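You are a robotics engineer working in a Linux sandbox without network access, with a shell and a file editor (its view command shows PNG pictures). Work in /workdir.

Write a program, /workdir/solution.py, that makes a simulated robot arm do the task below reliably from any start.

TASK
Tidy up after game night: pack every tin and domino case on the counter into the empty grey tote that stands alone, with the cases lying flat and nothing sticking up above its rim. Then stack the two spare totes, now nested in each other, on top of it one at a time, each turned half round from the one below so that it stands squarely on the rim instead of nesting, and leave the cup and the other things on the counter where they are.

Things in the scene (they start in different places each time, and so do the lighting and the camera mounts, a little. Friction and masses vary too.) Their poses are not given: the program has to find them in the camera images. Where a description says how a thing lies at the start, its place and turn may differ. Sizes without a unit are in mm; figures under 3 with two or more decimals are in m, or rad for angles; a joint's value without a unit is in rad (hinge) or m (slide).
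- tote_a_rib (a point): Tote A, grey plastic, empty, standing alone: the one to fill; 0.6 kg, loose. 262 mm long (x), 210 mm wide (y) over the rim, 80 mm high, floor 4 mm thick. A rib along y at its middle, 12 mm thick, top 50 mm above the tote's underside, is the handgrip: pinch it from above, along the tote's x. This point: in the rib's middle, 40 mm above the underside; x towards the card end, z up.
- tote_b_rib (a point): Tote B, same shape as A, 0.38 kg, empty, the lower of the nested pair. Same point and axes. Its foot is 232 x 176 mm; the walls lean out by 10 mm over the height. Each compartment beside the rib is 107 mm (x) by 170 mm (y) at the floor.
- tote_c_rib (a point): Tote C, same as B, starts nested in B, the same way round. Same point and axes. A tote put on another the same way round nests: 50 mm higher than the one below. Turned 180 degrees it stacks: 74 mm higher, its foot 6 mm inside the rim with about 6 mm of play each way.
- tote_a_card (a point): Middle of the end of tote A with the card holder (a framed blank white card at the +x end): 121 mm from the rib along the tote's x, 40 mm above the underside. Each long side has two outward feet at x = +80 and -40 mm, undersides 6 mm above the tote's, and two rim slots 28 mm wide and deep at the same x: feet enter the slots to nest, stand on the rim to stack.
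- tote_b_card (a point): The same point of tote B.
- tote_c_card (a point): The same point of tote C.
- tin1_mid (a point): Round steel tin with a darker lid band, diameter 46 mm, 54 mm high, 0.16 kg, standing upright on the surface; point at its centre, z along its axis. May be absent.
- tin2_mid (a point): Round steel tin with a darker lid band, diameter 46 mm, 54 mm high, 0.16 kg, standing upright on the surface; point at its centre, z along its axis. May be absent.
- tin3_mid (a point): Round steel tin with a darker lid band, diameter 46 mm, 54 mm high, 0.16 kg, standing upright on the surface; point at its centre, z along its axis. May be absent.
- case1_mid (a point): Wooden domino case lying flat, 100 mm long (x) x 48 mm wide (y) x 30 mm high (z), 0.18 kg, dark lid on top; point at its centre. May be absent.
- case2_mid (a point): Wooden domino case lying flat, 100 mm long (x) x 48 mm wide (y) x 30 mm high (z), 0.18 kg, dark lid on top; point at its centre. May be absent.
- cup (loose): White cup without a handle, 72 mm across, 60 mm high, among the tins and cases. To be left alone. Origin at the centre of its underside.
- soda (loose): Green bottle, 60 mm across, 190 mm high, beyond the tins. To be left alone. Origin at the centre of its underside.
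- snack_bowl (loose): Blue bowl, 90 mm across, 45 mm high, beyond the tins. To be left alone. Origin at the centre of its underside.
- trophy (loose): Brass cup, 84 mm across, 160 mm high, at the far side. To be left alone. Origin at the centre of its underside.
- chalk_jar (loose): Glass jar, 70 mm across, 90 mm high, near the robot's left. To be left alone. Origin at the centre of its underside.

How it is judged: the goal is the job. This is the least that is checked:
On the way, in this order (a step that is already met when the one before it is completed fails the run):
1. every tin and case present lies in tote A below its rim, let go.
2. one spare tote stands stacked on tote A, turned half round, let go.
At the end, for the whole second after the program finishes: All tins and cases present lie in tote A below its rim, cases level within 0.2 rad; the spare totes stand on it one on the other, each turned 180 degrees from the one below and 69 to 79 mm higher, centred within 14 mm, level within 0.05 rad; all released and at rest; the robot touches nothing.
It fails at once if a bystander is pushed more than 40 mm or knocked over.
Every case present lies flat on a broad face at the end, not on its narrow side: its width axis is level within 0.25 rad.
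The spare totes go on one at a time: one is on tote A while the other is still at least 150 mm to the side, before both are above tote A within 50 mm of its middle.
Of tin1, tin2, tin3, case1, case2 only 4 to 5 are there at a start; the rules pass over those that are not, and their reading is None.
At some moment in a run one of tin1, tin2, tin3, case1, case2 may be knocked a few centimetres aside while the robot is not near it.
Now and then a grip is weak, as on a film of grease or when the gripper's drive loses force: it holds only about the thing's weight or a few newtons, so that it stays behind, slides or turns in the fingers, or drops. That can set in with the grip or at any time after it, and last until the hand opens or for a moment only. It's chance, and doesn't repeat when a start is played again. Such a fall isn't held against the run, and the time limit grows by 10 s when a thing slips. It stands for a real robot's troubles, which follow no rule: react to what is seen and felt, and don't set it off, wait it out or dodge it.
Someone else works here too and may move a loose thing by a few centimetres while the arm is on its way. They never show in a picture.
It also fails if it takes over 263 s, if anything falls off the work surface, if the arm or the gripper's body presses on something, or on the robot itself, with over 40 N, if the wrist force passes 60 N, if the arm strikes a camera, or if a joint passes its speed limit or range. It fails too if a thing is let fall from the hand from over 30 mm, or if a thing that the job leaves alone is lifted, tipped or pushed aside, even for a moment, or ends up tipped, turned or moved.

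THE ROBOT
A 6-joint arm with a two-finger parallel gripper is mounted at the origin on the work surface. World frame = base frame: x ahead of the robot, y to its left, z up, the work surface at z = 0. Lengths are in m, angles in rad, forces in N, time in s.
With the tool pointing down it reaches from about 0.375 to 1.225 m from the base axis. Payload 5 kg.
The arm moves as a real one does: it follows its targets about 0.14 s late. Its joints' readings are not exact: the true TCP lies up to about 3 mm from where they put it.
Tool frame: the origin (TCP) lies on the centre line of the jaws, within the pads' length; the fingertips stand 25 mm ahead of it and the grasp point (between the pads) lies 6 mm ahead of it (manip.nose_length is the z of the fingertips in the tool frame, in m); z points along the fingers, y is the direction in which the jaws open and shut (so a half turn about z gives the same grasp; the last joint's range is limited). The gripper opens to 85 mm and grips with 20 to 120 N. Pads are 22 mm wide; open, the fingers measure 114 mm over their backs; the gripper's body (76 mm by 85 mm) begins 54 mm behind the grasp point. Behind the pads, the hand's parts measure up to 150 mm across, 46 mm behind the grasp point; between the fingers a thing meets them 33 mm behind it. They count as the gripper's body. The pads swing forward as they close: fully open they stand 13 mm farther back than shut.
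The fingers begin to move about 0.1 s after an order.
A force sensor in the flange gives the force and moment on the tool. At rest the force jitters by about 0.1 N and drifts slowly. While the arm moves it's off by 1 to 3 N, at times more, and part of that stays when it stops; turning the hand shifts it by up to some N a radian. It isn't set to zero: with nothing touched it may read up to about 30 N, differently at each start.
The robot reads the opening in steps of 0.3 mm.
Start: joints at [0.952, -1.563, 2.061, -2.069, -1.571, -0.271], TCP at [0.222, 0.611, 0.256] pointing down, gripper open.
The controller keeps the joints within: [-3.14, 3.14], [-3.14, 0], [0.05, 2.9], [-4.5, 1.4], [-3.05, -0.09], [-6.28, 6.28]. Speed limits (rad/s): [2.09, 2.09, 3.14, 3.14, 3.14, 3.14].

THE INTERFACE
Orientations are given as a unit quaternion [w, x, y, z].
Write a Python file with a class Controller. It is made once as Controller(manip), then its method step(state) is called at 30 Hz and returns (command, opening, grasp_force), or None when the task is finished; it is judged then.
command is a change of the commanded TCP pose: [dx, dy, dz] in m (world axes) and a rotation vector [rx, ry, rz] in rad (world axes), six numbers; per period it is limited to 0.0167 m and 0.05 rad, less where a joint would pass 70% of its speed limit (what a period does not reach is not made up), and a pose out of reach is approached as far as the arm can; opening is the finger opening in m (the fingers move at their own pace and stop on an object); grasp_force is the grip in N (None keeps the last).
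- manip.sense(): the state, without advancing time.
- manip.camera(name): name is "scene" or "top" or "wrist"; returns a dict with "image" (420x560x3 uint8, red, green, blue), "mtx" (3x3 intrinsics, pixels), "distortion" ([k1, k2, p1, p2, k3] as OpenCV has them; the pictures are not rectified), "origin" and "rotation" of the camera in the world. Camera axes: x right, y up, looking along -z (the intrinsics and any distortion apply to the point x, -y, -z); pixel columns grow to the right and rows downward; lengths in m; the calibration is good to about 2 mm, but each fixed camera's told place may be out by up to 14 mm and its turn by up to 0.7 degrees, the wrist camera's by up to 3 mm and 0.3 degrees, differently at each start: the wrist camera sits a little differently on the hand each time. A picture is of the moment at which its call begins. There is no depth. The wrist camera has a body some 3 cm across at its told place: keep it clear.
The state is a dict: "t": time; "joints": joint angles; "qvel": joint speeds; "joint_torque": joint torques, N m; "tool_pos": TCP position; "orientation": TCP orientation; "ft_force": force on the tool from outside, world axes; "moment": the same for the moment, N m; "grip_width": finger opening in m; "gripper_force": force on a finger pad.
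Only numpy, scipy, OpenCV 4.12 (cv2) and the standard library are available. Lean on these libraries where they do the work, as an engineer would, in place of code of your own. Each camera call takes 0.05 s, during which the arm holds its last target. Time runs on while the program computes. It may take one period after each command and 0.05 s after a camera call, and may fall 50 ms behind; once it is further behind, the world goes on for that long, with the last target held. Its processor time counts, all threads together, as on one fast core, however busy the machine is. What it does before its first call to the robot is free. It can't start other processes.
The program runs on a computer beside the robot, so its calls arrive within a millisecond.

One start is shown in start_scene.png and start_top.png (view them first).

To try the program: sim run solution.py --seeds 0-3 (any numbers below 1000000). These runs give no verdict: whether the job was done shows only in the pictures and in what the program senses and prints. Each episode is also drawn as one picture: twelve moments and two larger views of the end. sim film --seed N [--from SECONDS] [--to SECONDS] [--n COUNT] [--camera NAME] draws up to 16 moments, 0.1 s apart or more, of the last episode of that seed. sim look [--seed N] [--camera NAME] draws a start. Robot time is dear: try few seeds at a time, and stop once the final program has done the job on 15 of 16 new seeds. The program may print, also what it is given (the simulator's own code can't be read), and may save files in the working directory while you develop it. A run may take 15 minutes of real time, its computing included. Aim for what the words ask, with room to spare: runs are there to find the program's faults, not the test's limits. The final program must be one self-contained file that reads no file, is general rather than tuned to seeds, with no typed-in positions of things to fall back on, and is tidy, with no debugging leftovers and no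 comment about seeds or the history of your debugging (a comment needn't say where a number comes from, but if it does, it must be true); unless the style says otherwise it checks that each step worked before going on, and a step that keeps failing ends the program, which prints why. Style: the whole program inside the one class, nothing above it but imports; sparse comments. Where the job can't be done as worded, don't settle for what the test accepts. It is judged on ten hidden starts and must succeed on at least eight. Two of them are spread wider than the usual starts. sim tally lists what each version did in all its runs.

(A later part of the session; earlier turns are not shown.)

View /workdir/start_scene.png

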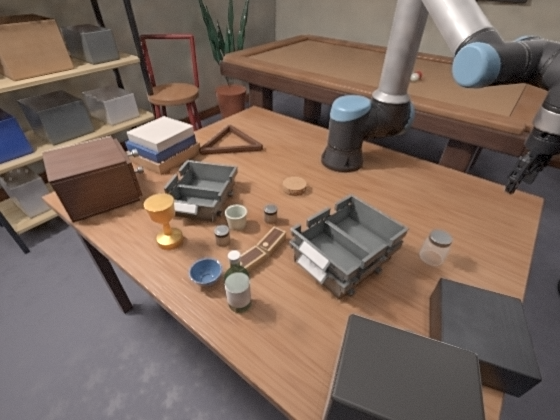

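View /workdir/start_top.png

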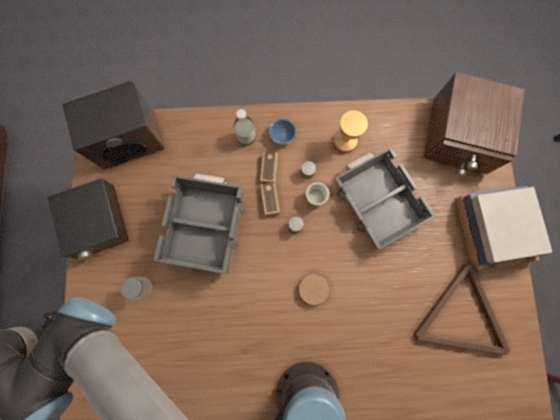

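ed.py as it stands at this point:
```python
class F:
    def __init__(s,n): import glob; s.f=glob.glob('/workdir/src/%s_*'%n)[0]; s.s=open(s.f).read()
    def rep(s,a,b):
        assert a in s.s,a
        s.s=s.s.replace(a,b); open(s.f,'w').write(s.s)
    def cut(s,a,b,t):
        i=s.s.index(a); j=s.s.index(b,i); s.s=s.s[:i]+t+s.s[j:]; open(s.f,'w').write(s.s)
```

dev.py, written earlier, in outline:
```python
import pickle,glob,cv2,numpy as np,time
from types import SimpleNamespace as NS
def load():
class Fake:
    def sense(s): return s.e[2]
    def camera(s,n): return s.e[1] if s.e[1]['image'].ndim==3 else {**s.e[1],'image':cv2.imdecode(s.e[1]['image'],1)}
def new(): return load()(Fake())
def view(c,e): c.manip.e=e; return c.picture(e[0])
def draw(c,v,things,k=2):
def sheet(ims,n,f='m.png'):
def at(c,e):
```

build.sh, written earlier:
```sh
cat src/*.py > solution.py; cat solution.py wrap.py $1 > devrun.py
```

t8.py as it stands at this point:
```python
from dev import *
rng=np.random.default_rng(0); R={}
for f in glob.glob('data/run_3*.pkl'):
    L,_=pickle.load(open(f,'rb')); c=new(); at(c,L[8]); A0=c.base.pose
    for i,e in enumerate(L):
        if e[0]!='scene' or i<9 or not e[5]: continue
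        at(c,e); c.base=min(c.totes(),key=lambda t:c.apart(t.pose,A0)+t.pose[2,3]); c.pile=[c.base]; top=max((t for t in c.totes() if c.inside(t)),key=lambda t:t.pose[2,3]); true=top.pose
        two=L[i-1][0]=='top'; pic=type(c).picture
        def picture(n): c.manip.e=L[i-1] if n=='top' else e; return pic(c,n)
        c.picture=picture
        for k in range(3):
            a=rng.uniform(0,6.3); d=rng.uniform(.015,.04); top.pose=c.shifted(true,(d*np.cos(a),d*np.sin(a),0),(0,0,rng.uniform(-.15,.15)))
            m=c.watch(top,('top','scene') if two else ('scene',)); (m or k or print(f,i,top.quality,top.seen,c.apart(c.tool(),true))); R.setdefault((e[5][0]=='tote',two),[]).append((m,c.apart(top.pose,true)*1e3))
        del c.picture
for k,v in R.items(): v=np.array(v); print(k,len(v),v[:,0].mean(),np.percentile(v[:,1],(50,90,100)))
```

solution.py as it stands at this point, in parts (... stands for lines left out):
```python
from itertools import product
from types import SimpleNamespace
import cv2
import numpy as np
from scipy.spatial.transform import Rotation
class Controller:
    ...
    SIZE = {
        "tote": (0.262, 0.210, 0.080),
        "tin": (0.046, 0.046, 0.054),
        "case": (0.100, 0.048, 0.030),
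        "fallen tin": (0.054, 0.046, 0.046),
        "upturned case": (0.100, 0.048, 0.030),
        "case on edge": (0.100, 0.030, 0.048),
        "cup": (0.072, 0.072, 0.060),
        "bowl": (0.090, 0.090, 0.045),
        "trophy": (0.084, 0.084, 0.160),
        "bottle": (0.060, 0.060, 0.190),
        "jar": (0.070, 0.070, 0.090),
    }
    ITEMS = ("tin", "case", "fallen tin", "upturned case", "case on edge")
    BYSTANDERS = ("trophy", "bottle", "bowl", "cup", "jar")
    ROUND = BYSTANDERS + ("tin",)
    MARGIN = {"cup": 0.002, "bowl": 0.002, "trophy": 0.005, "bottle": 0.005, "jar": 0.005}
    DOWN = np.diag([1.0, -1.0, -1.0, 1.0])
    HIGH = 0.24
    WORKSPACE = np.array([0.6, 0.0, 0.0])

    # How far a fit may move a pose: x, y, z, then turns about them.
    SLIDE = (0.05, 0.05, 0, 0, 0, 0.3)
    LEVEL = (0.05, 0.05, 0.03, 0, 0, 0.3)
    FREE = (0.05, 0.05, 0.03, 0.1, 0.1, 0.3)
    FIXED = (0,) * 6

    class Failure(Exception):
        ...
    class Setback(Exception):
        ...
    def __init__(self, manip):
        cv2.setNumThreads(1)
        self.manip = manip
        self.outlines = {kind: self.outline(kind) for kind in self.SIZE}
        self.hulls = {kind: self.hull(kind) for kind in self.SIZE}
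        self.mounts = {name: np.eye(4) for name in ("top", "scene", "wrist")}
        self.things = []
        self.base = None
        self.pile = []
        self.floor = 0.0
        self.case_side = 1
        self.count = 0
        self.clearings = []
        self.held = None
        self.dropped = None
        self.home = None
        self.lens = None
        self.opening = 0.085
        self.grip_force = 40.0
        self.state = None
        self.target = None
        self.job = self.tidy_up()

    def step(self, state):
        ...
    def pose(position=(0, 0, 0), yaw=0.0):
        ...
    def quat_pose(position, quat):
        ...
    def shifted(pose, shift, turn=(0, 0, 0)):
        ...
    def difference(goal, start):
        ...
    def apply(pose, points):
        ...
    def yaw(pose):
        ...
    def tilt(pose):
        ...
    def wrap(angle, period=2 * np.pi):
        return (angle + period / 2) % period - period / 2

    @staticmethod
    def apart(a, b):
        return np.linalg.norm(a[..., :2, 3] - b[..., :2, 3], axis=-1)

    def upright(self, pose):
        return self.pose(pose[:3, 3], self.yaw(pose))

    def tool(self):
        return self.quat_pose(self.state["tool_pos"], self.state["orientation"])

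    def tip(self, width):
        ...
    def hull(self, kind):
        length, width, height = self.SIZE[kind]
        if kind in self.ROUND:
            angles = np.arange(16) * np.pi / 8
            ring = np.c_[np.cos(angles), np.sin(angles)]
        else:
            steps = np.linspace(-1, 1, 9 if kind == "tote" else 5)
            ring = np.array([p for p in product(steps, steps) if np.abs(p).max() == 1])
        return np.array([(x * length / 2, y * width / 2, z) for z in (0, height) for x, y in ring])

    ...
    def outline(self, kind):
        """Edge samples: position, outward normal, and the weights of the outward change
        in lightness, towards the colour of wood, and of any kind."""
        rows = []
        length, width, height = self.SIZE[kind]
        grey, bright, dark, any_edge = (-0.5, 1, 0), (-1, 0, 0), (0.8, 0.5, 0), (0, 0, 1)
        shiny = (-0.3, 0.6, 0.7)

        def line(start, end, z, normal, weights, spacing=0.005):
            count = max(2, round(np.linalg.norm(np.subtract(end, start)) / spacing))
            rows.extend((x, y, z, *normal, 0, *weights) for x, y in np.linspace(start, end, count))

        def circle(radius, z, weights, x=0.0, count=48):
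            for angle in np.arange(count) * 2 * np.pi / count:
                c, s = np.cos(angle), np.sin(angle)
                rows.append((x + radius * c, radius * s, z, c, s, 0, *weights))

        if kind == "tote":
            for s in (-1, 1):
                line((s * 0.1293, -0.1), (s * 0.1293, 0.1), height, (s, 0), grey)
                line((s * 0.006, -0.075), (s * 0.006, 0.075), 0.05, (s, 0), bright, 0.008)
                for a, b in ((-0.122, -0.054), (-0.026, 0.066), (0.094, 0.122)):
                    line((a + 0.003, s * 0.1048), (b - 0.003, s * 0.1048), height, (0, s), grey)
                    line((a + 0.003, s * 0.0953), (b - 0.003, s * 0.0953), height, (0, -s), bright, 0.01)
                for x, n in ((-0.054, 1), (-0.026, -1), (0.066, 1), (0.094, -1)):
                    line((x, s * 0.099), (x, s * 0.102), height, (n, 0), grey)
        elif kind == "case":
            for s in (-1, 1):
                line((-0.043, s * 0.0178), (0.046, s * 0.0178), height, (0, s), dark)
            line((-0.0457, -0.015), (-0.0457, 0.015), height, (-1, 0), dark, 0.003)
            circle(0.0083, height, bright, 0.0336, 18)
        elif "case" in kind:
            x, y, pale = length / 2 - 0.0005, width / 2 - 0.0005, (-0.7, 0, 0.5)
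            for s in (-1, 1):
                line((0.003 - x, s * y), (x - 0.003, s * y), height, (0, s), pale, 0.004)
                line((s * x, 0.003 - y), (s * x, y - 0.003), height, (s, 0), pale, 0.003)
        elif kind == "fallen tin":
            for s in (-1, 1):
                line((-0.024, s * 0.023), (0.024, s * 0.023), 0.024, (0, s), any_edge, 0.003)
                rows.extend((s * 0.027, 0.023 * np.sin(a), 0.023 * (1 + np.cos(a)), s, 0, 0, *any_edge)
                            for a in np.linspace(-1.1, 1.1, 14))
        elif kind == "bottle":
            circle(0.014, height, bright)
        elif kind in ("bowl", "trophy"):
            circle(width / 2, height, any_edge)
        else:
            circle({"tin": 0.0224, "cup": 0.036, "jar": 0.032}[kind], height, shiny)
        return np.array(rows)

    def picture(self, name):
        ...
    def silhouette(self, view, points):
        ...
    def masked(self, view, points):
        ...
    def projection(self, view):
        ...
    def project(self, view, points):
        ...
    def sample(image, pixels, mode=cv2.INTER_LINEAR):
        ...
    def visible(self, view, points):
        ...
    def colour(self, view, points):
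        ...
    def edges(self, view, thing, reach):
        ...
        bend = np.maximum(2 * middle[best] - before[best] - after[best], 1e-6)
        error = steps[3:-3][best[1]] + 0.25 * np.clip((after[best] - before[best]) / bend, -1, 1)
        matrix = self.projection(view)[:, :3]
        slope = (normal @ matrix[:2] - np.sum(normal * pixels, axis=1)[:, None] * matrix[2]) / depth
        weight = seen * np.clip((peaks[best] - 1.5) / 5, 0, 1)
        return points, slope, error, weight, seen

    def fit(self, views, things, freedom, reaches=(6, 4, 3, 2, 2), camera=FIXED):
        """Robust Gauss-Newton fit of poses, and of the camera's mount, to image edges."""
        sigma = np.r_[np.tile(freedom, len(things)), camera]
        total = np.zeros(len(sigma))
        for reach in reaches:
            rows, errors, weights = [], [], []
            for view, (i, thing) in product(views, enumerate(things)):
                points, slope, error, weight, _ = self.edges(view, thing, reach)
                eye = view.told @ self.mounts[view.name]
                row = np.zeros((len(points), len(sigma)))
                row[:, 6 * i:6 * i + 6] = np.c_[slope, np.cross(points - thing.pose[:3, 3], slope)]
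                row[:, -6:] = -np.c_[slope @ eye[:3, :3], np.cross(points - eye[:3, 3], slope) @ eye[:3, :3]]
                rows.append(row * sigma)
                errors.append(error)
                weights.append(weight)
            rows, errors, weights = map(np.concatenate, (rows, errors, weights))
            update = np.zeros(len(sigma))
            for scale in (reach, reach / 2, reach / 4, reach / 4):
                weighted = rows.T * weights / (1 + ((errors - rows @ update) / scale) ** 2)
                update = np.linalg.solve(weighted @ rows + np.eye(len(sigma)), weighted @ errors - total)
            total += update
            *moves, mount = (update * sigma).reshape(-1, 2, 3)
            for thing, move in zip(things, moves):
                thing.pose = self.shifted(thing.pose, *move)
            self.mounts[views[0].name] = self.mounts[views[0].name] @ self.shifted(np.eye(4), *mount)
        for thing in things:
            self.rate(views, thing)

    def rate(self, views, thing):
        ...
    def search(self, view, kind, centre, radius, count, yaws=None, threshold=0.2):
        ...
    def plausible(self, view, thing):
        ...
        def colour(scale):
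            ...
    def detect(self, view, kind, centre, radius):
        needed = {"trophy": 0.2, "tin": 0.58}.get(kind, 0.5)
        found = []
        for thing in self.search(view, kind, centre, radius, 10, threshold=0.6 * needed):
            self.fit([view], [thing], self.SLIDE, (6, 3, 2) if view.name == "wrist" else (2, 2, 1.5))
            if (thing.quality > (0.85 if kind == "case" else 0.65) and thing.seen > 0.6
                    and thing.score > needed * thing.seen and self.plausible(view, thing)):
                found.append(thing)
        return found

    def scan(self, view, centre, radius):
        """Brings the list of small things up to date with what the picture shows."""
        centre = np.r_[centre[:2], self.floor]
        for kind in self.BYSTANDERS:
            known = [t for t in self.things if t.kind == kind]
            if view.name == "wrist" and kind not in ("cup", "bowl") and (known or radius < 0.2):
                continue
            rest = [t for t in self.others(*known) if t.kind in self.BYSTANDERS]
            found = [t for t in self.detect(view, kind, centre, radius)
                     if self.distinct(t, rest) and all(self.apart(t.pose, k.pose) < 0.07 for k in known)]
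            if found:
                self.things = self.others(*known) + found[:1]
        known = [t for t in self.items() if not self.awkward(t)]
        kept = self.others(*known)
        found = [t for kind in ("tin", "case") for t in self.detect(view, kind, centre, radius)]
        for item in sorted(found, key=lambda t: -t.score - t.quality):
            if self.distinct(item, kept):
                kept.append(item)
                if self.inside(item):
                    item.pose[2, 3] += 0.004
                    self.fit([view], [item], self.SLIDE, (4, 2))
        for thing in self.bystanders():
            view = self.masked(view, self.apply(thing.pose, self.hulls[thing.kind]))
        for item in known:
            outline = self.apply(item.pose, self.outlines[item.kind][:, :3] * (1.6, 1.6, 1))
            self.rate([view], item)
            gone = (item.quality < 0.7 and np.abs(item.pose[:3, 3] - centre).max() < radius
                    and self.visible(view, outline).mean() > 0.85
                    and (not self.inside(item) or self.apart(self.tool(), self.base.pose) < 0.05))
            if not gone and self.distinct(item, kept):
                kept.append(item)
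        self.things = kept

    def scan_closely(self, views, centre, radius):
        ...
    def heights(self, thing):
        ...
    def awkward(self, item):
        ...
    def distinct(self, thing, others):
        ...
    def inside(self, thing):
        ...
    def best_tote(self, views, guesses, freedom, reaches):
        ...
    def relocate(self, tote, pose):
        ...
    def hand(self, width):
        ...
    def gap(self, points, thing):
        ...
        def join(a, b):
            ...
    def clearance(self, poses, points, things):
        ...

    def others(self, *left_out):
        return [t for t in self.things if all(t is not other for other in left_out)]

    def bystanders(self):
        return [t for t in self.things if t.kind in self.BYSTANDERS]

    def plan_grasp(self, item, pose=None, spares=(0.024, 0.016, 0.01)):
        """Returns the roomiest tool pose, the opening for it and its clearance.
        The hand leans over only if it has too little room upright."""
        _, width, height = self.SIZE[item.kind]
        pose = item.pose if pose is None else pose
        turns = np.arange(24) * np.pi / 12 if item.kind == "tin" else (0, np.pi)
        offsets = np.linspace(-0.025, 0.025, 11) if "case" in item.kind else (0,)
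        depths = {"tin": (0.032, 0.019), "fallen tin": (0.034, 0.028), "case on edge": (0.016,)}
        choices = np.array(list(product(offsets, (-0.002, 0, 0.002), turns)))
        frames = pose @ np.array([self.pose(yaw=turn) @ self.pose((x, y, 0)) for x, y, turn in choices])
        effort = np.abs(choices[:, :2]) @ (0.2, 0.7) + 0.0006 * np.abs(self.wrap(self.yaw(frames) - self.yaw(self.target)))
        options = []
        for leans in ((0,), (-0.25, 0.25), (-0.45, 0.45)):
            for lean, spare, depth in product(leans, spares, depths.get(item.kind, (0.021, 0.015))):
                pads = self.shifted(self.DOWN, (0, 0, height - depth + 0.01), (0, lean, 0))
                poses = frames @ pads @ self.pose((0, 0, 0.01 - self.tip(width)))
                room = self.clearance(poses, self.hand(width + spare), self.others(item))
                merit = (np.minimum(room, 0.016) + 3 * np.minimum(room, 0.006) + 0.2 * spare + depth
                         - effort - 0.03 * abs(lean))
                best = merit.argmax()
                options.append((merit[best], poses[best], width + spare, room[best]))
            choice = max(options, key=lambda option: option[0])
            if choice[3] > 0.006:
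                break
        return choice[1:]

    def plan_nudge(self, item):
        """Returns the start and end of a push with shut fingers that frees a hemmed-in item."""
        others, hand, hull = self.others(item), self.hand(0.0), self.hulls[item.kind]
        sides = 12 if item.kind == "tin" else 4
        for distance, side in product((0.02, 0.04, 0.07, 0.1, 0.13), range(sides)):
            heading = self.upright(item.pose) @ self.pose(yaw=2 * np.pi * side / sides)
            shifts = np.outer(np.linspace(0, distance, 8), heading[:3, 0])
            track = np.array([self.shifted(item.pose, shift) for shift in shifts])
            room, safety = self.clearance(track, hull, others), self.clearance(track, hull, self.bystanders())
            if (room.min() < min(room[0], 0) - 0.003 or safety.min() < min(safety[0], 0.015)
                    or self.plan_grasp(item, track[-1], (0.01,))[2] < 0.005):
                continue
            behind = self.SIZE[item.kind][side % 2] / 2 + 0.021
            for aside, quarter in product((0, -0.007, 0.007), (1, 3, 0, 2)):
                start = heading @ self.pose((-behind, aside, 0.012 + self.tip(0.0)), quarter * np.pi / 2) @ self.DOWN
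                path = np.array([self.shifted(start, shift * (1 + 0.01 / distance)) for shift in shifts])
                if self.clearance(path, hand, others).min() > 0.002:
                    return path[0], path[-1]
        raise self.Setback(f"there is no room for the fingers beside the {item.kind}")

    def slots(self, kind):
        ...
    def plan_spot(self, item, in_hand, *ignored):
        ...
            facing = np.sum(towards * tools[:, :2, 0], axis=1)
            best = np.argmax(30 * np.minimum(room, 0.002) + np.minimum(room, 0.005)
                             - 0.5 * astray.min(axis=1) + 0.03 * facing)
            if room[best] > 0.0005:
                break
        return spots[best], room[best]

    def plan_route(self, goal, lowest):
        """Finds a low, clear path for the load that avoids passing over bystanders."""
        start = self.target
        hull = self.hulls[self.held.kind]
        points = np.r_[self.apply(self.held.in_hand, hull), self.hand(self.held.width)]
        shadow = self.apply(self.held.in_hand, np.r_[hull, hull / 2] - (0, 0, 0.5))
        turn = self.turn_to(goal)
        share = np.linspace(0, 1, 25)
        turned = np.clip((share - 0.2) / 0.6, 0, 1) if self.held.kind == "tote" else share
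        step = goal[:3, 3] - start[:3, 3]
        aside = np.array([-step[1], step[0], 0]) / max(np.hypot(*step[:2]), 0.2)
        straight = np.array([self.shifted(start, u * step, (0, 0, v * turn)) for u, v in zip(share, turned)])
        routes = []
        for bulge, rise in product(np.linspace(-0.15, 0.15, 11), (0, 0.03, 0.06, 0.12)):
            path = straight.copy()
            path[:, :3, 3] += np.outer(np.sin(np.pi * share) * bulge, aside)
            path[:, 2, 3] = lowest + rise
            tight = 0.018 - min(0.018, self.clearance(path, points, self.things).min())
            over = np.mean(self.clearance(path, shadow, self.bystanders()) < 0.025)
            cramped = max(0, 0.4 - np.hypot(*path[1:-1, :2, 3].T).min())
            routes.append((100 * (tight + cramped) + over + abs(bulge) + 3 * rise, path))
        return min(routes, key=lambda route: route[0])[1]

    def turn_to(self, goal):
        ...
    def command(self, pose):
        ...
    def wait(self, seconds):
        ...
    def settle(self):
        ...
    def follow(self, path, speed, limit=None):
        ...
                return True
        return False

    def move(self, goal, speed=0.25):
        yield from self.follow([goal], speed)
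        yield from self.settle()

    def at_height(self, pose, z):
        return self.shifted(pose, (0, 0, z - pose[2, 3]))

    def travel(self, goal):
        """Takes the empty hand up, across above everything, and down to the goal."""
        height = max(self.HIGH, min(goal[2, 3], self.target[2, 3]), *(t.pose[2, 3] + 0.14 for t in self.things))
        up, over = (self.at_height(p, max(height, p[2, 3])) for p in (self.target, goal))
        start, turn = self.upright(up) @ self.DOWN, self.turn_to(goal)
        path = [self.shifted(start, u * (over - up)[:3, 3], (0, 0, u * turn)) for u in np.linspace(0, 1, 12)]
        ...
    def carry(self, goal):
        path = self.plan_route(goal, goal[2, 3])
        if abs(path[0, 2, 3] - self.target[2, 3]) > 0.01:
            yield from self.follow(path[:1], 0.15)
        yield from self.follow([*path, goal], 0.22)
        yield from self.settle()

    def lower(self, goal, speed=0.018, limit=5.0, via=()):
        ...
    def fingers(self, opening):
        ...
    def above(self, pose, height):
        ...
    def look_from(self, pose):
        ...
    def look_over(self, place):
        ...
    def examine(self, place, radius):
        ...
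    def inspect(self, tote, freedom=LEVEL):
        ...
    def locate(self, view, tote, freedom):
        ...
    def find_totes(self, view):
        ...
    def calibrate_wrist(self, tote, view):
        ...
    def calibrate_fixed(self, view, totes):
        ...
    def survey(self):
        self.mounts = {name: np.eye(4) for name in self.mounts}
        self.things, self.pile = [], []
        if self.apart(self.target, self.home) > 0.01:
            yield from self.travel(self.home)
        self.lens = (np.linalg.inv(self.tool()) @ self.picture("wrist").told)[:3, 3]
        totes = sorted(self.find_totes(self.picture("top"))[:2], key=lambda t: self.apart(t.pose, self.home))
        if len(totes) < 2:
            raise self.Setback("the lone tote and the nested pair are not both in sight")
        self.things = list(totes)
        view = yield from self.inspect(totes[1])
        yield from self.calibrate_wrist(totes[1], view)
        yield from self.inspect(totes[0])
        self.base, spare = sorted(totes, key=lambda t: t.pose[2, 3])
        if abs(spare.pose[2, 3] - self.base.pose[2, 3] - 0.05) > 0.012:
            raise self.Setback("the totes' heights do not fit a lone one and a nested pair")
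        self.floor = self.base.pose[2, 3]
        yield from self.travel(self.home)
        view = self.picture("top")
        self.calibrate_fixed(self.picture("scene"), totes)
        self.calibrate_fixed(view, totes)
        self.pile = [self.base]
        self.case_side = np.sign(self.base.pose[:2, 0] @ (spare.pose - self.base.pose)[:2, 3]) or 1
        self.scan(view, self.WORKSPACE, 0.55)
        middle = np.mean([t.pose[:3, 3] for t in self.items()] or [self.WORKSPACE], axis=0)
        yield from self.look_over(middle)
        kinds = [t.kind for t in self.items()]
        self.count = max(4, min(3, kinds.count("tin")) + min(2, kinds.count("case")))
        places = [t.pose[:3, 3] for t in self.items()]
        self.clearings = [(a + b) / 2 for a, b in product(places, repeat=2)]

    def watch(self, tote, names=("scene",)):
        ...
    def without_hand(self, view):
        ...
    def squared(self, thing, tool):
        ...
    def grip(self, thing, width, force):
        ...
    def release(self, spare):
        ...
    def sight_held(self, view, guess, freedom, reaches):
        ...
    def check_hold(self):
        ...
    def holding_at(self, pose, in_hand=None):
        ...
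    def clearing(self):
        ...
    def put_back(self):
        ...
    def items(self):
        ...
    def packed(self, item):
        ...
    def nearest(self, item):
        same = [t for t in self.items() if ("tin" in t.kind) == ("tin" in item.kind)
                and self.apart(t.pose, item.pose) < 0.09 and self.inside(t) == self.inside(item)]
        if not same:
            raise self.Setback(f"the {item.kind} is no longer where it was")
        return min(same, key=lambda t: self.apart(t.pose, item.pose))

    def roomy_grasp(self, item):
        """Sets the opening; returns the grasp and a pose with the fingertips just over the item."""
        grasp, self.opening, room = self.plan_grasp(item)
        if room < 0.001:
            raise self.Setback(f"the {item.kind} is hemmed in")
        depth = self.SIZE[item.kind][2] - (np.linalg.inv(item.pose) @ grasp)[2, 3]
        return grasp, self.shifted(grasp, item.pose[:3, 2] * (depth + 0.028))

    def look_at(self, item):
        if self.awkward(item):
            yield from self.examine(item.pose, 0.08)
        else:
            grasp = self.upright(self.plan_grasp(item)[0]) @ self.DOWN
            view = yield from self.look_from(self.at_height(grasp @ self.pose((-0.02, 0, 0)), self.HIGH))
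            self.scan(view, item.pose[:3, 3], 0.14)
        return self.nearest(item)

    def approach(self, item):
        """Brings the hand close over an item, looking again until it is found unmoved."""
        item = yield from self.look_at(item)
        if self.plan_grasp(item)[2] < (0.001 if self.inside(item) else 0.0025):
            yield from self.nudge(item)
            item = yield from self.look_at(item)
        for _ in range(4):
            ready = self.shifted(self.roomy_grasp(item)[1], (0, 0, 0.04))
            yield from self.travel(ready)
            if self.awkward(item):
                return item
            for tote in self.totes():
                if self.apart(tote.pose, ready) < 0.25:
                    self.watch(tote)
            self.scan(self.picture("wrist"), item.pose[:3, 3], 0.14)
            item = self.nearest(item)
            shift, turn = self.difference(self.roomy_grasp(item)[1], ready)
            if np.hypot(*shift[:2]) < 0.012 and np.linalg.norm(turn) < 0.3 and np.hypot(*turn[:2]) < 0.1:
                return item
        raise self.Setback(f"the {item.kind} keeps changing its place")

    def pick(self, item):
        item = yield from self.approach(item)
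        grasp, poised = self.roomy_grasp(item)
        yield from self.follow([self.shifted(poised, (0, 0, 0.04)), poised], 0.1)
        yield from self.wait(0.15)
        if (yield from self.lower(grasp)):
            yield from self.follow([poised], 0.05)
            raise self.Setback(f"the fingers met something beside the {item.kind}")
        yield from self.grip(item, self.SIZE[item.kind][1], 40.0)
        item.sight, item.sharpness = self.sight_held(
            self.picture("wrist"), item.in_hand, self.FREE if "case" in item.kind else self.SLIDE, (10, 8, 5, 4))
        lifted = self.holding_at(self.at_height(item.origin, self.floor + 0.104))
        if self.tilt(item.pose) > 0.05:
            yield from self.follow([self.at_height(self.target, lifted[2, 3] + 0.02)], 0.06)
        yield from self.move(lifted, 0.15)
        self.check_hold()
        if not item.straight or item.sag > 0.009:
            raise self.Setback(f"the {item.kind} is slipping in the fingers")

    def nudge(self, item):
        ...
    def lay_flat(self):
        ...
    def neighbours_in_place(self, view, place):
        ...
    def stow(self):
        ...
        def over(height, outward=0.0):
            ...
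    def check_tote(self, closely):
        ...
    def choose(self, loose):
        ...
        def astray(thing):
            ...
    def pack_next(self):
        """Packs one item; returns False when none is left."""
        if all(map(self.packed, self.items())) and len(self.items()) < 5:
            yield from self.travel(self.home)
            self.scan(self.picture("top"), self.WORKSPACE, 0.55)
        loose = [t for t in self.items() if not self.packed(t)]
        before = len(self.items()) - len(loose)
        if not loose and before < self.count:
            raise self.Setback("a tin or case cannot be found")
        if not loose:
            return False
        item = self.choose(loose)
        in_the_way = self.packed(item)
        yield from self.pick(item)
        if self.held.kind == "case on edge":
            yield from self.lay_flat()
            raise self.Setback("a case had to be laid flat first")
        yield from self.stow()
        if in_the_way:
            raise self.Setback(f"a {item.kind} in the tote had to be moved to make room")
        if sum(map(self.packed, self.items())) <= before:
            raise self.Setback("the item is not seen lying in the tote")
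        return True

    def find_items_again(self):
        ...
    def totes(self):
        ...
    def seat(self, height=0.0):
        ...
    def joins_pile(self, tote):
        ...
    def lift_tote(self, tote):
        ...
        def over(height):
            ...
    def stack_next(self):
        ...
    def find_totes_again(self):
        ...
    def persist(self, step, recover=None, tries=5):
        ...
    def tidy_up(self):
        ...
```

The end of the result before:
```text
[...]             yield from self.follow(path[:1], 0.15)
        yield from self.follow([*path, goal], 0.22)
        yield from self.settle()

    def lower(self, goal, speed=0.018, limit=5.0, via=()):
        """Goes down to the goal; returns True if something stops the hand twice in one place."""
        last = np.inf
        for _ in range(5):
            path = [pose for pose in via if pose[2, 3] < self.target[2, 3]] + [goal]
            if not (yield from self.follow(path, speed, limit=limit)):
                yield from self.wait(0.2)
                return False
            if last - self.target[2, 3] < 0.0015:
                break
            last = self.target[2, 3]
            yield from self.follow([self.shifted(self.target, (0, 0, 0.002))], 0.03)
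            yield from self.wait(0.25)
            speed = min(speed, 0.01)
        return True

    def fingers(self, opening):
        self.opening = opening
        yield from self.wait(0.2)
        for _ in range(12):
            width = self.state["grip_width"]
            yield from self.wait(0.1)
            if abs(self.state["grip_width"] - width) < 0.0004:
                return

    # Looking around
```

```bash
cd /workdir; python3 - <<'E'
from ed import F
f=F('c')
f.rep("        effort = np.abs(choices[:, :2]) @ (0.2, 0.7) + 0.0006 * np.abs(self.wrap(self.yaw(frames) - self.yaw(self.target)))\n",'''        twist = self.wrap(self.yaw(frames) - self.yaw(self.target))
        effort = np.abs(np.c_[choices[:, :2], twist]) @ (0.2, 0.7, 0.0006)
''')
f.rep("tight = 0.018 - min(0.018, self.clearance(path, points, self.things).min())","tight = np.maximum(0, 0.018 - self.clearance(path, points, self.things))")
f.rep("100 * (tight + cramped)","100 * (tight.max() + tight.mean() + cramped)")
f.rep("def plan_route(self, goal, lowest)","def plan_route(self, goal)"); f.rep("lowest + rise","goal[2, 3] + rise"); f.rep("self.plan_route(goal, goal[2, 3])","self.plan_route(goal)")
t='''    def at_height(self, pose, z):
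        return self.shifted(pose, (0, 0, z - pose[2, 3]))

'''
f.rep(t,"")
f=F('a')
f.rep("    def upright",t+"    def upright")
f.rep("    HIGH = 0.24\n","    HIGH = 0.24  # tool height that clears the tallest bystander\n")
f.rep("0.6, 0.0, 0.0])\n","0.6, 0.0, 0.0])  # middle of the area searched in the top picture\n")
f.rep("        self.count = 0\n","        self.count = 0\n        self.swept = False\n")
f=F('e')
f.rep('''        if all(map(self.packed, self.items())) and len(self.items()) < 5:
''','''        if all(map(self.packed, self.items())) and len(self.items()) < (self.count if self.swept else 5):
            self.swept = True
''')
f=F('b'); f.rep("reaches=(6, 4, 3, 2, 2), camera","reaches, camera")
E
sh build.sh; python3 -m py_compile solution.py; wc -l solution.py; time sim run solution.py --seeds 100-107
```

```text
1267 solution.py
seed 100: ran (173.01 s, 2.59 s of it while the program computed)
  peaks (forces smoothed over 0.04 s; joint_speed as a share of its limit): {'wrist_N': 17.78, 'joint_speed': 0.55}; upsets: ['case2 knocked at 7.6 s']
  printed:
    Done: everything is packed and both spare totes are stacked.
seed 101: ran (177.3 s, 3.72 s of it while the program computed)
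  peaks (forces smoothed over 0.04 s; joint_speed as a share of its limit): {'wrist_N': 18.53, 'joint_speed': 0.55}; upsets: ['tin2 knocked at 28.5 s']
  printed:
    Done: everything is packed and both spare totes are stacked.
seed 102: ran (177.84 s, 3.04 s of it while the program computed)
  peaks (forces smoothed over 0.04 s; joint_speed as a share of its limit): {'wrist_N': 18.76, 'joint_speed': 0.62}; upsets: ['tin3 knocked at 10.1 s', 'tin1 was moved 26 mm at 19.5 s']
  printed:
    Done: everything is packed and both spare totes are stacked.
seed 103: ran (117.68 s, 5.8 s of it while the program computed)
  peaks (forces smoothed over 0.04 s; joint_speed as a share of its limit): {'wrist_N': 15.94, 'joint_speed': 0.49}; upsets: ['tin1 was moved 18 mm at 18.4 s', 'case1 knocked at 24.8 s']
  printed:
    Trying again at 113 s: there is no room for the fingers beside the case.
    Trying again at 114 s: there is no room for the fingers beside the case.
    Trying again at 115 s: there is no room for the fingers beside the case.
    Trying again at 115 s: there is no room for the fingers beside the case.
    Giving up: there is no room for the fingers beside the case.
seed 104: ran (195.22 s, 3.06 s of it while the program computed)
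  peaks (forces smoothed over 0.04 s; joint_speed as a share of its limit): {'wrist_N': 16.64, 'joint_speed': 0.53}; upsets: ['tin1 knocked at 27.7 s']
  printed:
    Trying again at 45 s: the case slipped out of the fingers.
    Done: everything is packed and both spare totes are stacked.
seed 105: ran (155.57 s, 2.91 s of it while the program computed)
  peaks (forces smoothed over 0.04 s; joint_speed as a share of its limit): {'wrist_N': 11.2, 'joint_speed': 0.52}; upsets: ['tin3 knocked at 27.3 s', 'tote_a was moved 29 mm at 27.3 s']
  printed:
    Done: everything is packed and both spare totes are stacked.
seed 106: ran (161.77 s, 3.88 s of it while the program computed)
  peaks (forces smoothed over 0.04 s; joint_speed as a share of its limit): {'wrist_N': 15.18, 'joint_speed': 0.5}; upsets: ['tin2 knocked at 42.2 s']
  printed:
    Trying again at 24 s: the case slipped out of the fingers.
    Done: everything is packed and both spare totes are stacked.
seed 107: ran (182.56 s, 2.94 s of it while the program computed)
  peaks (forces smoothed over 0.04 s; joint_speed as a share of its limit): {'wrist_N': 16.05, 'joint_speed': 0.55}; upsets: ['tin2 knocked at 48.5 s']
  printed:
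    Trying again at 109 s: the tin slipped out of the fingers.
    Done: everything is packed and both spare totes are stacked.
seed 100 drawn, picture: /workdir/pics/film_44_100.png
seed 101 drawn, picture: /workdir/pics/film_44_101.png
seed 102 drawn, picture: /workdir/pics/film_44_102.png
seed 103 drawn, picture: /workdir/pics/film_44_103.png
seed 104 drawn, picture: /workdir/pics/film_44_104.png
seed 105 drawn, picture: /workdir/pics/film_44_105.png
seed 106 drawn, picture: /workdir/pics/film_44_106.png
seed 107 drawn, picture: /workdir/pics/film_44_107.png
8 run

real	7m46.913s
user	0m0.026s
sys	0m0.019s
```

View /workdir/pics/film_44_103.png

```bash
cd /workdir; cat > inj4.py <<'E'
Logged=Controller
class Controller(Logged):
    def tidy_up(s):
        yield from s.survey()
        while s.state['t']<26: yield from s.wait(.5)
        yield from s.look_over(np.mean(s.clearings,0)); s.picture('wrist')
        raise s.Failure('probe only')
E
sh build.sh inj4.py; cp devrun.py devinj.py; sim run devinj.py --seeds 103; tail -1 $(ls -t data/*.log | head -1)
```

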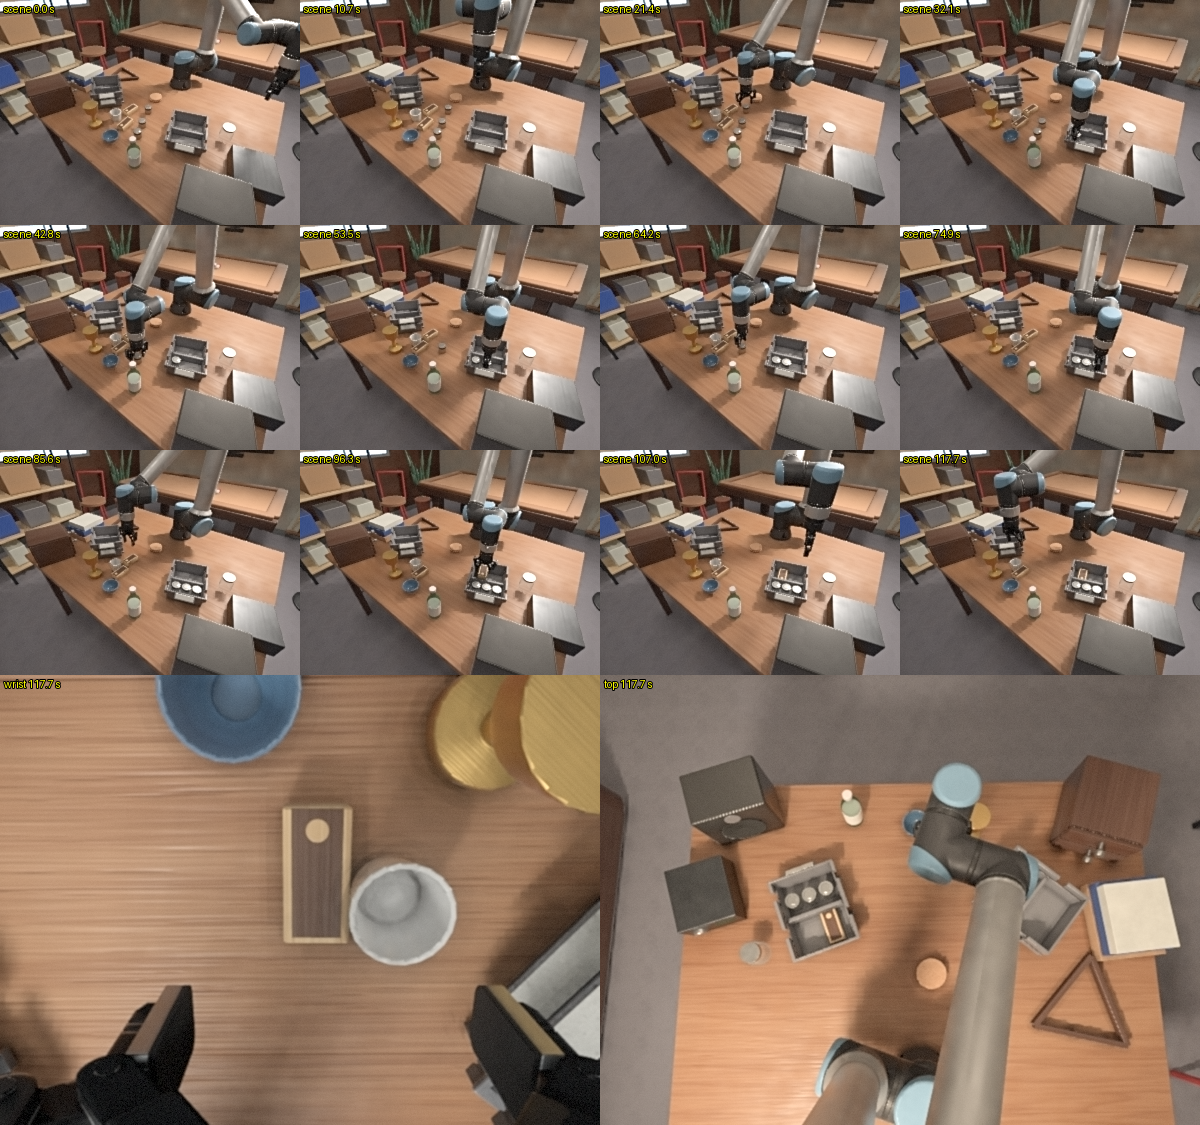

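```text
seed 103: ran (29.12 s, 1.77 s of it while the program computed)
  peaks (forces smoothed over 0.04 s; joint_speed as a share of its limit): {'wrist_N': 1.68, 'joint_speed': 0.41}; upsets: ['case1 knocked at 21.9 s']
  printed:
    count 5 5 bystanders 4
    Giving up: probe only.
    data/run_341726
seed 103 drawn, picture: /workdir/pics/film_45_103.png
1 run
27.6 #9 scan wrist 5 cup(647.0 -112.4 -4.1 y-0.000 t0.000) 0.93/1.00 case(534.2 -94.2 -4.1 y-0.040 t0.000) 0.94/1.00 case(666.2 -56.4 -4.1 y-0.004 t0.000) 0.91/1.00 tin(471.2 11.8 -4.1 y-0.000 t0.000) 0.89/1.00 tin(679.5 98.4 -4.1 y0.000 t0.000) 0.85/1.00 tin(597.8 65.1 -4.1 y-0.000 t0.000) 0.83/0.98
```

```bash
cd /workdir; python3 - <<'E'
from ed import F
f=F('a'); f.rep('np.linspace(-1, 1, 9 if kind == "tote" else 5)','np.linspace(-1, 1, 9)')
f=F('c')
f.rep("def plan_grasp(self, item, pose=None, spares=(0.024, 0.016, 0.01)):","def plan_grasp(self, item, pose=None, spares=(0.024, 0.016, 0.01), by_the_end=False):")
f.rep('''else (0,)
        depths''','''else (0,)
        if by_the_end:
            offsets = np.outer((-1, 1), np.linspace(0.034, 0.05, 5)).ravel()
        depths''')
f.rep('''    def plan_nudge(self''','''    def plan_escape(self, wanted):
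        """Returns the sideways shift that gives the held item room without closing on anything."""
        reaches, angles = np.linspace(0, wanted + 0.03, 9), np.arange(16) * np.pi / 8
        shifts = np.array([(r * np.cos(a), r * np.sin(a), 0) for r, a in product(reaches, angles)])
        poses = np.array([self.pose(u * shift) for shift in shifts for u in np.linspace(0, 1, 6)]) @ self.target
        load = self.apply(self.held.in_hand, self.hulls[self.held.kind])
        room, safe = np.full(len(shifts), wanted), np.ones(len(shifts), bool)
        for thing in self.things:
            for points in (self.hand(self.held.width), load):
                gaps = self.clearance(poses, points, [thing]).reshape(len(shifts), -1)
                safe &= gaps.min(axis=1) >= np.minimum(gaps[:, 0], 0.005)
            room = np.minimum(room, gaps[:, -1] + 0.008 * (thing.kind in self.ITEMS))
        return shifts[np.argmax(safe + room - 0.2 * np.linalg.norm(shifts, axis=1))]

    def plan_nudge(self''')
f=F('e')
f.rep('''    def roomy_grasp(self, item):''','''    def best_grasp(self, item):
        grasp = self.plan_grasp(item)
        if "case" in item.kind and grasp[2] < 0.004 and not self.inside(item):
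            return max(grasp, self.plan_grasp(item, by_the_end=True), key=lambda option: option[2])
        return grasp

    def roomy_grasp(self, item):''')
f.rep("grasp, self.opening, room = self.plan_grasp(item)","grasp, self.opening, room = self.best_grasp(item)")
f.rep("if self.plan_grasp(item)[2] < (0.001 if","if self.best_grasp(item)[2] < (0.001 if")
f.rep("self.upright(self.plan_grasp(item)[0])","self.upright(self.best_grasp(item)[0])")
f.rep('''        item.sight, item.sharpness =''','''        if abs(self.offset(item)) > 0.03:
            yield from self.move(self.shifted(self.target, self.plan_escape(0.05) + (0, 0, 0.001)), 0.04)
            yield from self.release(0.01)
            raise self.Setback("a case had to be dragged clear first")
        item.sight, item.sharpness ='''.replace("abs(self.offset(item))","abs((np.linalg.inv(item.in_hand) @ (0, 0, 0.012, 1))[0])"))
f.rep('''        lifted = self.holding_at(self.at_height(item.origin, self.floor + 0.104))
''','''        # Rims overhang, so an item close beside one is drawn away before it goes up.
        aside = np.zeros(3) if self.inside(item) else self.plan_escape(0.007)
        if aside.any():
            yield from self.move(self.shifted(self.target, aside + (0, 0, 0.002)), 0.04)
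            item.origin = self.shifted(item.origin, aside)
        lifted = self.holding_at(self.at_height(item.origin, self.floor + 0.104))
''')
E
python3 - <<'E'
from dev import *
L,_=run('341726'); c=new(); v=at(c,L[-1]); print([t.kind for t in c.bystanders()])
t=max((t for t in c.items() if t.kind=='case'),key=lambda t:t.pose[0,3]); p0=t.pose; T=c.things
for dx in (0,-.01,-.019,-.03):
    t.pose=c.shifted(p0,(dx,0,0)); c.things=[x for x in T if x.kind not in c.ITEMS or x is t]; g,o,r=c.best_grasp(t); t.in_hand=c.squared(t,g); t.width=.048; c.held=t; c.target=g; c.things=c.others(t)
    print(dx,r,o,c.tilt(g),(np.linalg.inv(t.in_hand)@(0,0,.012,1))[0],c.plan_escape(.05),c.plan_escape(.007)); c.held=None
v=at(c,L[7])
for k in c.BYSTANDERS:
    for t in c.search(v,k,(.6,0,c.floor),.55,4):
        c.fit([v],[t],c.SLIDE,(2,2,1.5)); m=c.outlines[k][:,:3]
        print(k,t.pose[:2,3],round(t.score,2),t.quality.round(2),c.plausible(v,t),c.colour(v,c.apply(t.pose,m*(.6,.6,1))).round(),c.colour(v,c.apply(t.pose,m*(1,1,.7))).round())
E
```

```text
['trophy', 'bottle', 'bowl', 'cup']
0 0.01260160209890113 0.07200000000000001 1.4901161193847656e-08 0.04600000000000004 [-0.023   0.0554  0.    ] [0.0053 0.0128 0.    ]
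-0.01 0.007267846012215843 0.07200000000000001 1.4901161193847656e-08 0.050000000000000044 [0.   0.04 0.  ] [0.     0.0139 0.    ]
-0.019 0.002997770063995363 0.058 0.25000000000000067 -0.05007674038725288 [-0.023   0.0554  0.    ] [0.0053 0.0128 0.    ]
-0.03 0.009271101820906182 0.07200000000000001 1.4901161193847656e-08 -0.050000000000000044 [0.   0.06 0.  ] [0.0053 0.0128 0.    ]
trophy [ 0.762  -0.1808] 0.69 0.96 True [55.  7. 33.] [45. 13. 24.]
trophy [0.8534 0.0868] 0.54 0.46 False [ 36.  -3. -10.] [46. 12. 21.]
trophy [ 0.6492 -0.1712] 0.49 0.83 False [76.  1.  6.] [28.  2.  6.]
trophy [0.4664 0.0669] 0.44 0.65 False [75. 13. 27.] [63. 15. 26.]
bottle [0.8204 0.1943] 0.88 1.0 True [90.  4.  8.] [39. -5. 14.]
bottle [0.7728 0.1846] 0.63 0.58 False [64.  1.  6.] [55. 13. 23.]
bottle [0.6149 0.1173] 0.6 0.69 False [63.  2.  8.] [56. 14. 24.]
bottle [0.7141 0.1578] 0.58 0.54 False [64.  2.  7.] [62. 12. 21.]
bowl [ 0.7886 -0.0104] 0.72 0.9 True [ 33.  -3. -10.] [36.  7. 10.]
bowl [ 0.3287 -0.0355] 0.72 1.0 False [74. 13. 28.] [67. 14. 26.]
bowl [0.33   0.4971] 0.48 0.5 False [99.  0.  2.] [76.  8. 15.]
bowl [ 0.6818 -0.3226] 0.44 0.58 False [56.  7. 33.] [49.  8. 31.]
cup [0.3449 0.4862] 0.84 0.96 True [100.  -0.   0.] [75.  8. 15.]
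cup [ 0.644  -0.1211] 0.79 0.96 True [63.  2.  6.] [61.  5. 12.]
cup [ 0.7913 -0.0026] 0.58 0.4 False [ 32.  -3. -10.] [34. -1. -7.]
cup [0.809  0.1763] 0.49 0.65 True [60. -4.  9.] [53.  5. 12.]
jar [0.3812 0.4881] 0.9 1.0 True [100.  -0.   0.] [74.  8. 15.]
jar [ 0.6649 -0.0956] 0.75 0.73 True [64.  2.  6.] [61.  5. 12.]
jar [0.8209 0.194 ] 0.63 0.94 True [61. -4.  9.] [56.  4. 11.]
jar [0.5376 0.4862] 0.45 0.6 False [50. 10. 16.] [69. 10. 17.]
```

```bash
cd /workdir; grep scan data/run_341726.log | cut -c1-420; python3 - <<'E'
from ed import F
f=F('b')
f.cut("    def scan(self","        known = [t for t in self.items() if not self.awkward",'''    def find_bystanders(self, top, scene):
        """The cup and the jar's lid look alike from above; the second view tells their heights apart."""
        found = [t for kind in self.BYSTANDERS
                 for t in self.detect(top, kind, self.WORKSPACE + (0, 0, self.floor), 0.6)]
        for thing in found:
            twin = SimpleNamespace(kind=thing.kind, pose=thing.pose)
            self.fit([top, scene], [twin], self.SLIDE, (2, 2))
            thing.score += 2 * twin.quality
        for thing in sorted(found, key=lambda t: (t.kind in ("cup", "jar"), -t.score)):
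            if all(t.kind != thing.kind for t in self.things) and self.distinct(thing, self.bystanders()):
                self.things.append(thing)

    def scan(self, view, centre, radius):
        """Brings the list of small things up to date with what the picture shows."""
        centre = np.r_[centre[:2], self.floor]
        for kind in self.BYSTANDERS if view.name == "wrist" else ():
            known = [t for t in self.things if t.kind == kind]
            if kind in ("cup", "bowl") or not known and radius > 0.2:
                rest = [t for t in self.bystanders() if t.kind != kind]
                found = [t for t in self.detect(view, kind, centre, radius)
                         if self.distinct(t, rest) and all(self.apart(t.pose, k.pose) < 0.07 for k in known)]
                self.things = self.others(*known) + (found or known)[:1]
''')
f=F('d')
f.rep('''        view = self.picture("top")
        self.calibrate_fixed(self.picture("scene"), totes)
        self.calibrate_fixed(view, totes)
''','''        top, scene = self.picture("top"), self.picture("scene")
        self.calibrate_fixed(top, totes)
        self.calibrate_fixed(scene, totes)
        self.find_bystanders(top, scene)
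''')
f.rep("self.scan(view, self.WORKSPACE, 0.55)","self.scan(top, self.WORKSPACE, 0.55)")
E
python3 - <<'E'
from dev import *
for f in glob.glob('data/run_3*.pkl'):
    L,_=pickle.load(open(f,'rb')); c=new(); at(c,L[8]); V={L[i][0]:view(c,L[i]) for i in (6,7)}; c.things=c.totes(); c.find_bystanders(V['top'],V['scene'])
    print(f[9:15],[(t.kind,t.pose[:2,3].round(2).tolist(),round(float(t.score),2)) for t in c.bystanders()])
    r=[]
    for k in ('cup','jar'):
        for t in c.detect(V['top'],k,c.WORKSPACE+(0,0,c.floor),.6):
            c.fit([V['top'],V['scene']],[t],c.SLIDE,(2,2)); r.append((k,round(float(t.pose[1,3]),2),round(float(t.score+2*t.quality),2)))
    print('     ',r)
E
```

```text
14.1 #7 scan top 5 trophy(764.9 -172.9 -4.1 y-0.000 t0.000) 0.73/1.00 bottle(822.6 202.6 -4.1 y-0.000 t0.000) 0.86/0.94 bowl(792.9 -2.2 -4.1 y0.000 t0.000) 0.72/0.88 cup(646.3 -111.7 -4.1 y0.000 t0.000) 0.82/0.90 case(536.0 -93.0 -4.1 y-0.045 t0.000) 0.95/1.00 case(656.6 -23.4 -4.1 y0.071 t0.000) 0.91/1.00 tin(472.3 12.5 -4.1 y-0.000 t0.000) 0.85/1.00 tin(599.1 64.5 -4.1 y0.000 t0.000) 0.78/1.00 tin(680.9 98.2 -4.1 y
17.2 #8 scan wrist 5 bowl(789.3 -0.7 -4.1 y-0.000 t0.000) 0.90/0.98 cup(647.2 -112.0 -4.1 y0.000 t0.000) 0.91/1.00 case(534.6 -94.3 -4.1 y-0.040 t0.000) 0.95/1.00 case(655.3 -24.1 -4.1 y0.084 t0.000) 0.92/1.00 tin(471.4 11.8 -4.1 y-0.000 t0.000) 0.89/1.00 tin(679.5 98.6 -4.1 y-0.000 t0.000) 0.87/1.00 tin(598.0 65.1 -4.1 y0.000 t0.000) 0.85/1.00
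27.6 #9 scan wrist 5 cup(647.0 -112.4 -4.1 y-0.000 t0.000) 0.93/1.00 case(534.2 -94.2 -4.1 y-0.040 t0.000) 0.94/1.00 case(666.2 -56.4 -4.1 y-0.004 t0.000) 0.91/1.00 tin(471.2 11.8 -4.1 y-0.000 t0.000) 0.89/1.00 tin(679.5 98.4 -4.1 y0.000 t0.000) 0.85/1.00 tin(597.8 65.1 -4.1 y-0.000 t0.000) 0.83/0.98
328647 [('bottle', [0.78, 0.16], 2.67), ('trophy', [0.78, -0.17], 2.63), ('bowl', [0.84, -0.03], 2.44), ('cup', [0.68, 0.08], 2.84), ('jar', [0.36, 0.49], 2.17)]
      [('cup', 0.08, 2.84), ('jar', 0.09, 1.8), ('jar', 0.49, 2.17)]
335413 [('trophy', [0.82, -0.12], 2.86), ('bottle', [0.76, 0.18], 2.84), ('bowl', [0.8, -0.01], 2.35), ('cup', [0.68, -0.08], 2.79), ('jar', [0.34, 0.47], 2.41)]
      [('cup', -0.08, 2.79), ('jar', -0.07, 1.73), ('jar', 0.47, 2.41)]
357776 [('bottle', [0.79, 0.13], 2.84), ('bowl', [0.78, -0.02], 2.61), ('trophy', [0.82, -0.15], 2.51), ('cup', [0.54, -0.06], 2.85), ('jar', [0.34, 0.53], 2.69)]
      [('cup', -0.06, 2.85), ('jar', 0.53, 2.69), ('jar', -0.07, 1.94)]
338977 [('bottle', [0.8, 0.14], 2.85), ('trophy', [0.78, -0.19], 2.65), ('bowl', [0.77, 0.02], 2.5), ('cup', [0.7, 0.1], 2.85), ('jar', [0.38, 0.51], 2.77)]
      [('cup', 0.1, 2.85), ('jar', 0.51, 2.77), ('jar', 0.1, 1.8), ('jar', 0.13, 1.57)]
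341726 [('trophy', [0.76, -0.17], 2.71), ('bottle', [0.82, 0.2], 2.67), ('bowl', [0.79, -0.0], 2.42), ('cup', [0.65, -0.11], 2.63)]
      [('cup', -0.11, 2.63), ('jar', -0.11, 1.7)]
357015 [('bottle', [0.78, 0.14], 2.82), ('trophy', [0.82, -0.2], 2.74), ('bowl', [0.8, -0.01], 2.2), ('cup', [0.55, -0.05], 2.83), ('jar', [0.37, 0.47], 2.67)]
      [('cup', -0.05, 2.83), ('cup', 0.14, 1.42), ('jar', 0.47, 2.67), ('jar', -0.05, 1.82)]
353585 [('bottle', [0.78, 0.16], 2.87), ('trophy', [0.81, -0.14], 2.86), ('bowl', [0.77, -0.04], 2.57), ('cup', [0.45, -0.06], 2.81), ('jar', [0.35, 0.49], 2.5)]
      [('cup', -0.06, 2.81), ('jar', -0.06, 1.84), ('jar', 0.49, 2.5)]
```

```bash
cd /workdir; python3 - <<'E'
from dev import *
L,_=run('341726'); c=new(); at(c,L[8]); print([L[i][0] for i in (6,7)]); v=view(c,L[7] if L[7][0]=='top' else L[6])
for t in c.search(v,'jar',(.38,.49,c.floor),.05,3):
    c.fit([v],[t],c.SLIDE,(2,2,1.5)); m=c.outlines['jar'][:,:3]
    print(t.pose[:2,3],t.score,t.quality,c.plausible(v,t),c.colour(v,c.apply(t.pose,m*(.6,.6,1))).round())
for r in (.029,.03,.031,.032,.033):
  o=[]
  for f in glob.glob('data/run_3*.pkl'):
    L,_=pickle.load(open(f,'rb')); c=new(); at(c,L[8]); v=view(c,L[7] if L[7][0]=='top' else L[6]); c.outlines['jar'][:,:2]*=r/.032
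    o.append(c.search(v,'jar',(.36,.5,c.floor),.08,1)[0].score)
  print(r,np.array(o))
E
```

```text
['top', 'scene']
[0.3796 0.4954] 0.46833038 0.625 True [67.  2. 12.]
0.029 [0.5986 0.7291 0.8673 0.8033 0.5177 0.9242 0.7139]
0.03 [0.5962 0.7341 0.9069 0.8184 0.5237 0.9361 0.7066]
0.031 [0.5831 0.7283 0.9128 0.8109 0.5117 0.9354 0.6829]
0.032 [0.5567 0.6693 0.9153 0.7723 0.4695 0.9165 0.5876]
0.033 [0.5263 0.5257 0.8789 0.6555 0.4743 0.8463 0.497 ]
```

```bash
cd /workdir; python3 - <<'E'
from ed import F
f=F('b'); f.rep('"jar": 0.032}','"jar": 0.03}'); f.rep('{"trophy": 0.2, "tin"','{"trophy": 0.2, "jar": 0.4, "tin"')
E
sh build.sh; sim run devrun.py --seeds 103; awk '$1>100' data/run_341726.log | cut -c1-200 | head -32
```

```text
seed 103: ran (178.17 s, 2.96 s of it while the program computed)
  peaks (forces smoothed over 0.04 s; joint_speed as a share of its limit): {'wrist_N': 12.41, 'joint_speed': 0.51}; upsets: ['tin1 was moved 18 mm at 18.2 s', 'case1 knocked at 24.6 s']
  printed:
    count 5 5 bystanders 5
    Trying again at 106 s: a case had to be dragged clear first.
    150.9 #53 SEAT (-0.7 0.9 0.8 y-0.000 t0.004)
    176.7 #60 SEAT (0.8 -1.5 -0.4 y-0.001 t0.006)
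    Done: everything is packed and both spare totes are stacked.
    data/run_341726
seed 103 drawn, picture: /workdir/pics/film_46_103.png
1 run
102.7 #39 GRIP case (663.9 -54.9 -4.0 y-0.004 t0.000) w 47.1 f 42 room 11.7
104.6 #39 RELEASE case (16.8 -344.7 0.9 y-0.359 t0.001)
107.7 #40 scan wrist 5 cup(646.4 -111.8 -4.0 y-0.000 t0.000) 0.93/1.00 case(642.0 -0.0 -4.0 y-0.008 t0.000) 0.94/1.00
109.0 #41 scan wrist 5 case(641.2 0.6 -4.0 y-0.011 t0.000) 0.95/1.00
112.4 #41 GRIP case (641.2 0.6 -4.0 y-0.011 t0.000) w 47.4 f 43 room 16.0
112.4 #42  fit sight_held wrist case [ 0.2 -0.8  2.3] [-0.03   0.012 -0.002] q1.00 s0.64
113.8 #43  fit sight_held wrist case [-0.  -0.2  0. ] [-0.006 -0.     0.   ] q1.00 s0.64
116.3 #44  watch () False q0.84 s0.89
116.3 #45  fit sight_held wrist case [ 0.1 -0.2  0.2] [-0.009 -0.002  0.   ] q1.00 s0.64
116.3 #45  fit stow wrist tote [-1.3  0.6  0. ] [ 0.     0.    -0.002] q0.88 s0.29
116.3 #45  fit neighbours_in_place wrist case [ 0.5 -0.8  0. ] [ 0.     0.    -0.004] q1.00 s0.50
121.7 #45  touch 5.4 short
121.7 #45 RELEASE case (-59.6 34.0 4.4 y0.000 t0.001)
125.8 #46  tote wrist (505.1 318.0 -4.2 y0.352 t0.000) q0.94 s1.00
125.8 #46 scan wrist 5 tin(537.6 387.9 0.0 y-0.000 t0.000) 0.90/1.00 tin(576.0 285.6 0.0 y-0.000 t0.000) 0.88/1.00 tin(556.7 336.1 0.0 y-0.000 t0.000) 0.88/1.00 case(460.8 267.0 0.0 y0.354 t0.000) 0.8
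125.8 #46 IN TOTE tin(54.7 54.4 4.2 y-0.352 t0.000) tin(55.3 -54.9 4.2 y-0.352 t0.000) tin(54.7 -0.8 4.2 y-0.352 t0.000) case(-59.1 -32.6 4.2 y0.002 t0.000) case(-59.7 33.8 4.2 y0.001 t0.000)
128.6 #47  tote wrist (521.6 -329.9 46.4 y0.885 t0.007) q0.81 s1.00
130.3 #48  fit lift_tote wrist tote [ 0.1  1.6 -0.2] [0.    0.    0.001] q0.85 s0.31
130.4 #49  watch () False q0.76 s0.87
134.7 #49 GRIP tote (521.8 -328.3 46.2 y0.886 t0.000) w 11.0 f 79 room 172.6
137.3 #51  watch (('top', 'scene'),) False q0.90 s1.00
142.2 #52  watch () False q0.60 s0.21
145.7 #52  touch 8.5 short
146.8 #52  touch 8.5 short
146.8 #52 RELEASE tote (0.5 -0.1 74.5 y-3.142 t0.001)
150.9 #53  tote wrist (506.0 317.4 70.6 y-2.790 t0.004) q0.90 s0.99
150.9 #53 SEAT (-0.7 0.9 0.8 y-0.000 t0.004)
153.6 #54  tote wrist (521.3 -329.3 -3.4 y0.886 t0.002) q0.88 s0.98
155.3 #55  fit lift_tote wrist tote [ 0.7  0.7 -0.1] [ 0.  0. -0.] q0.95 s0.32
155.3 #56  watch () False q0.76 s0.89
159.6 #56 GRIP tote (522.0 -328.7 -3.5 y0.886 t0.000) w 11.0 f 79 room 150.1
163.1 #58  watch (('top', 'scene'),) False q0.91 s1.00
```

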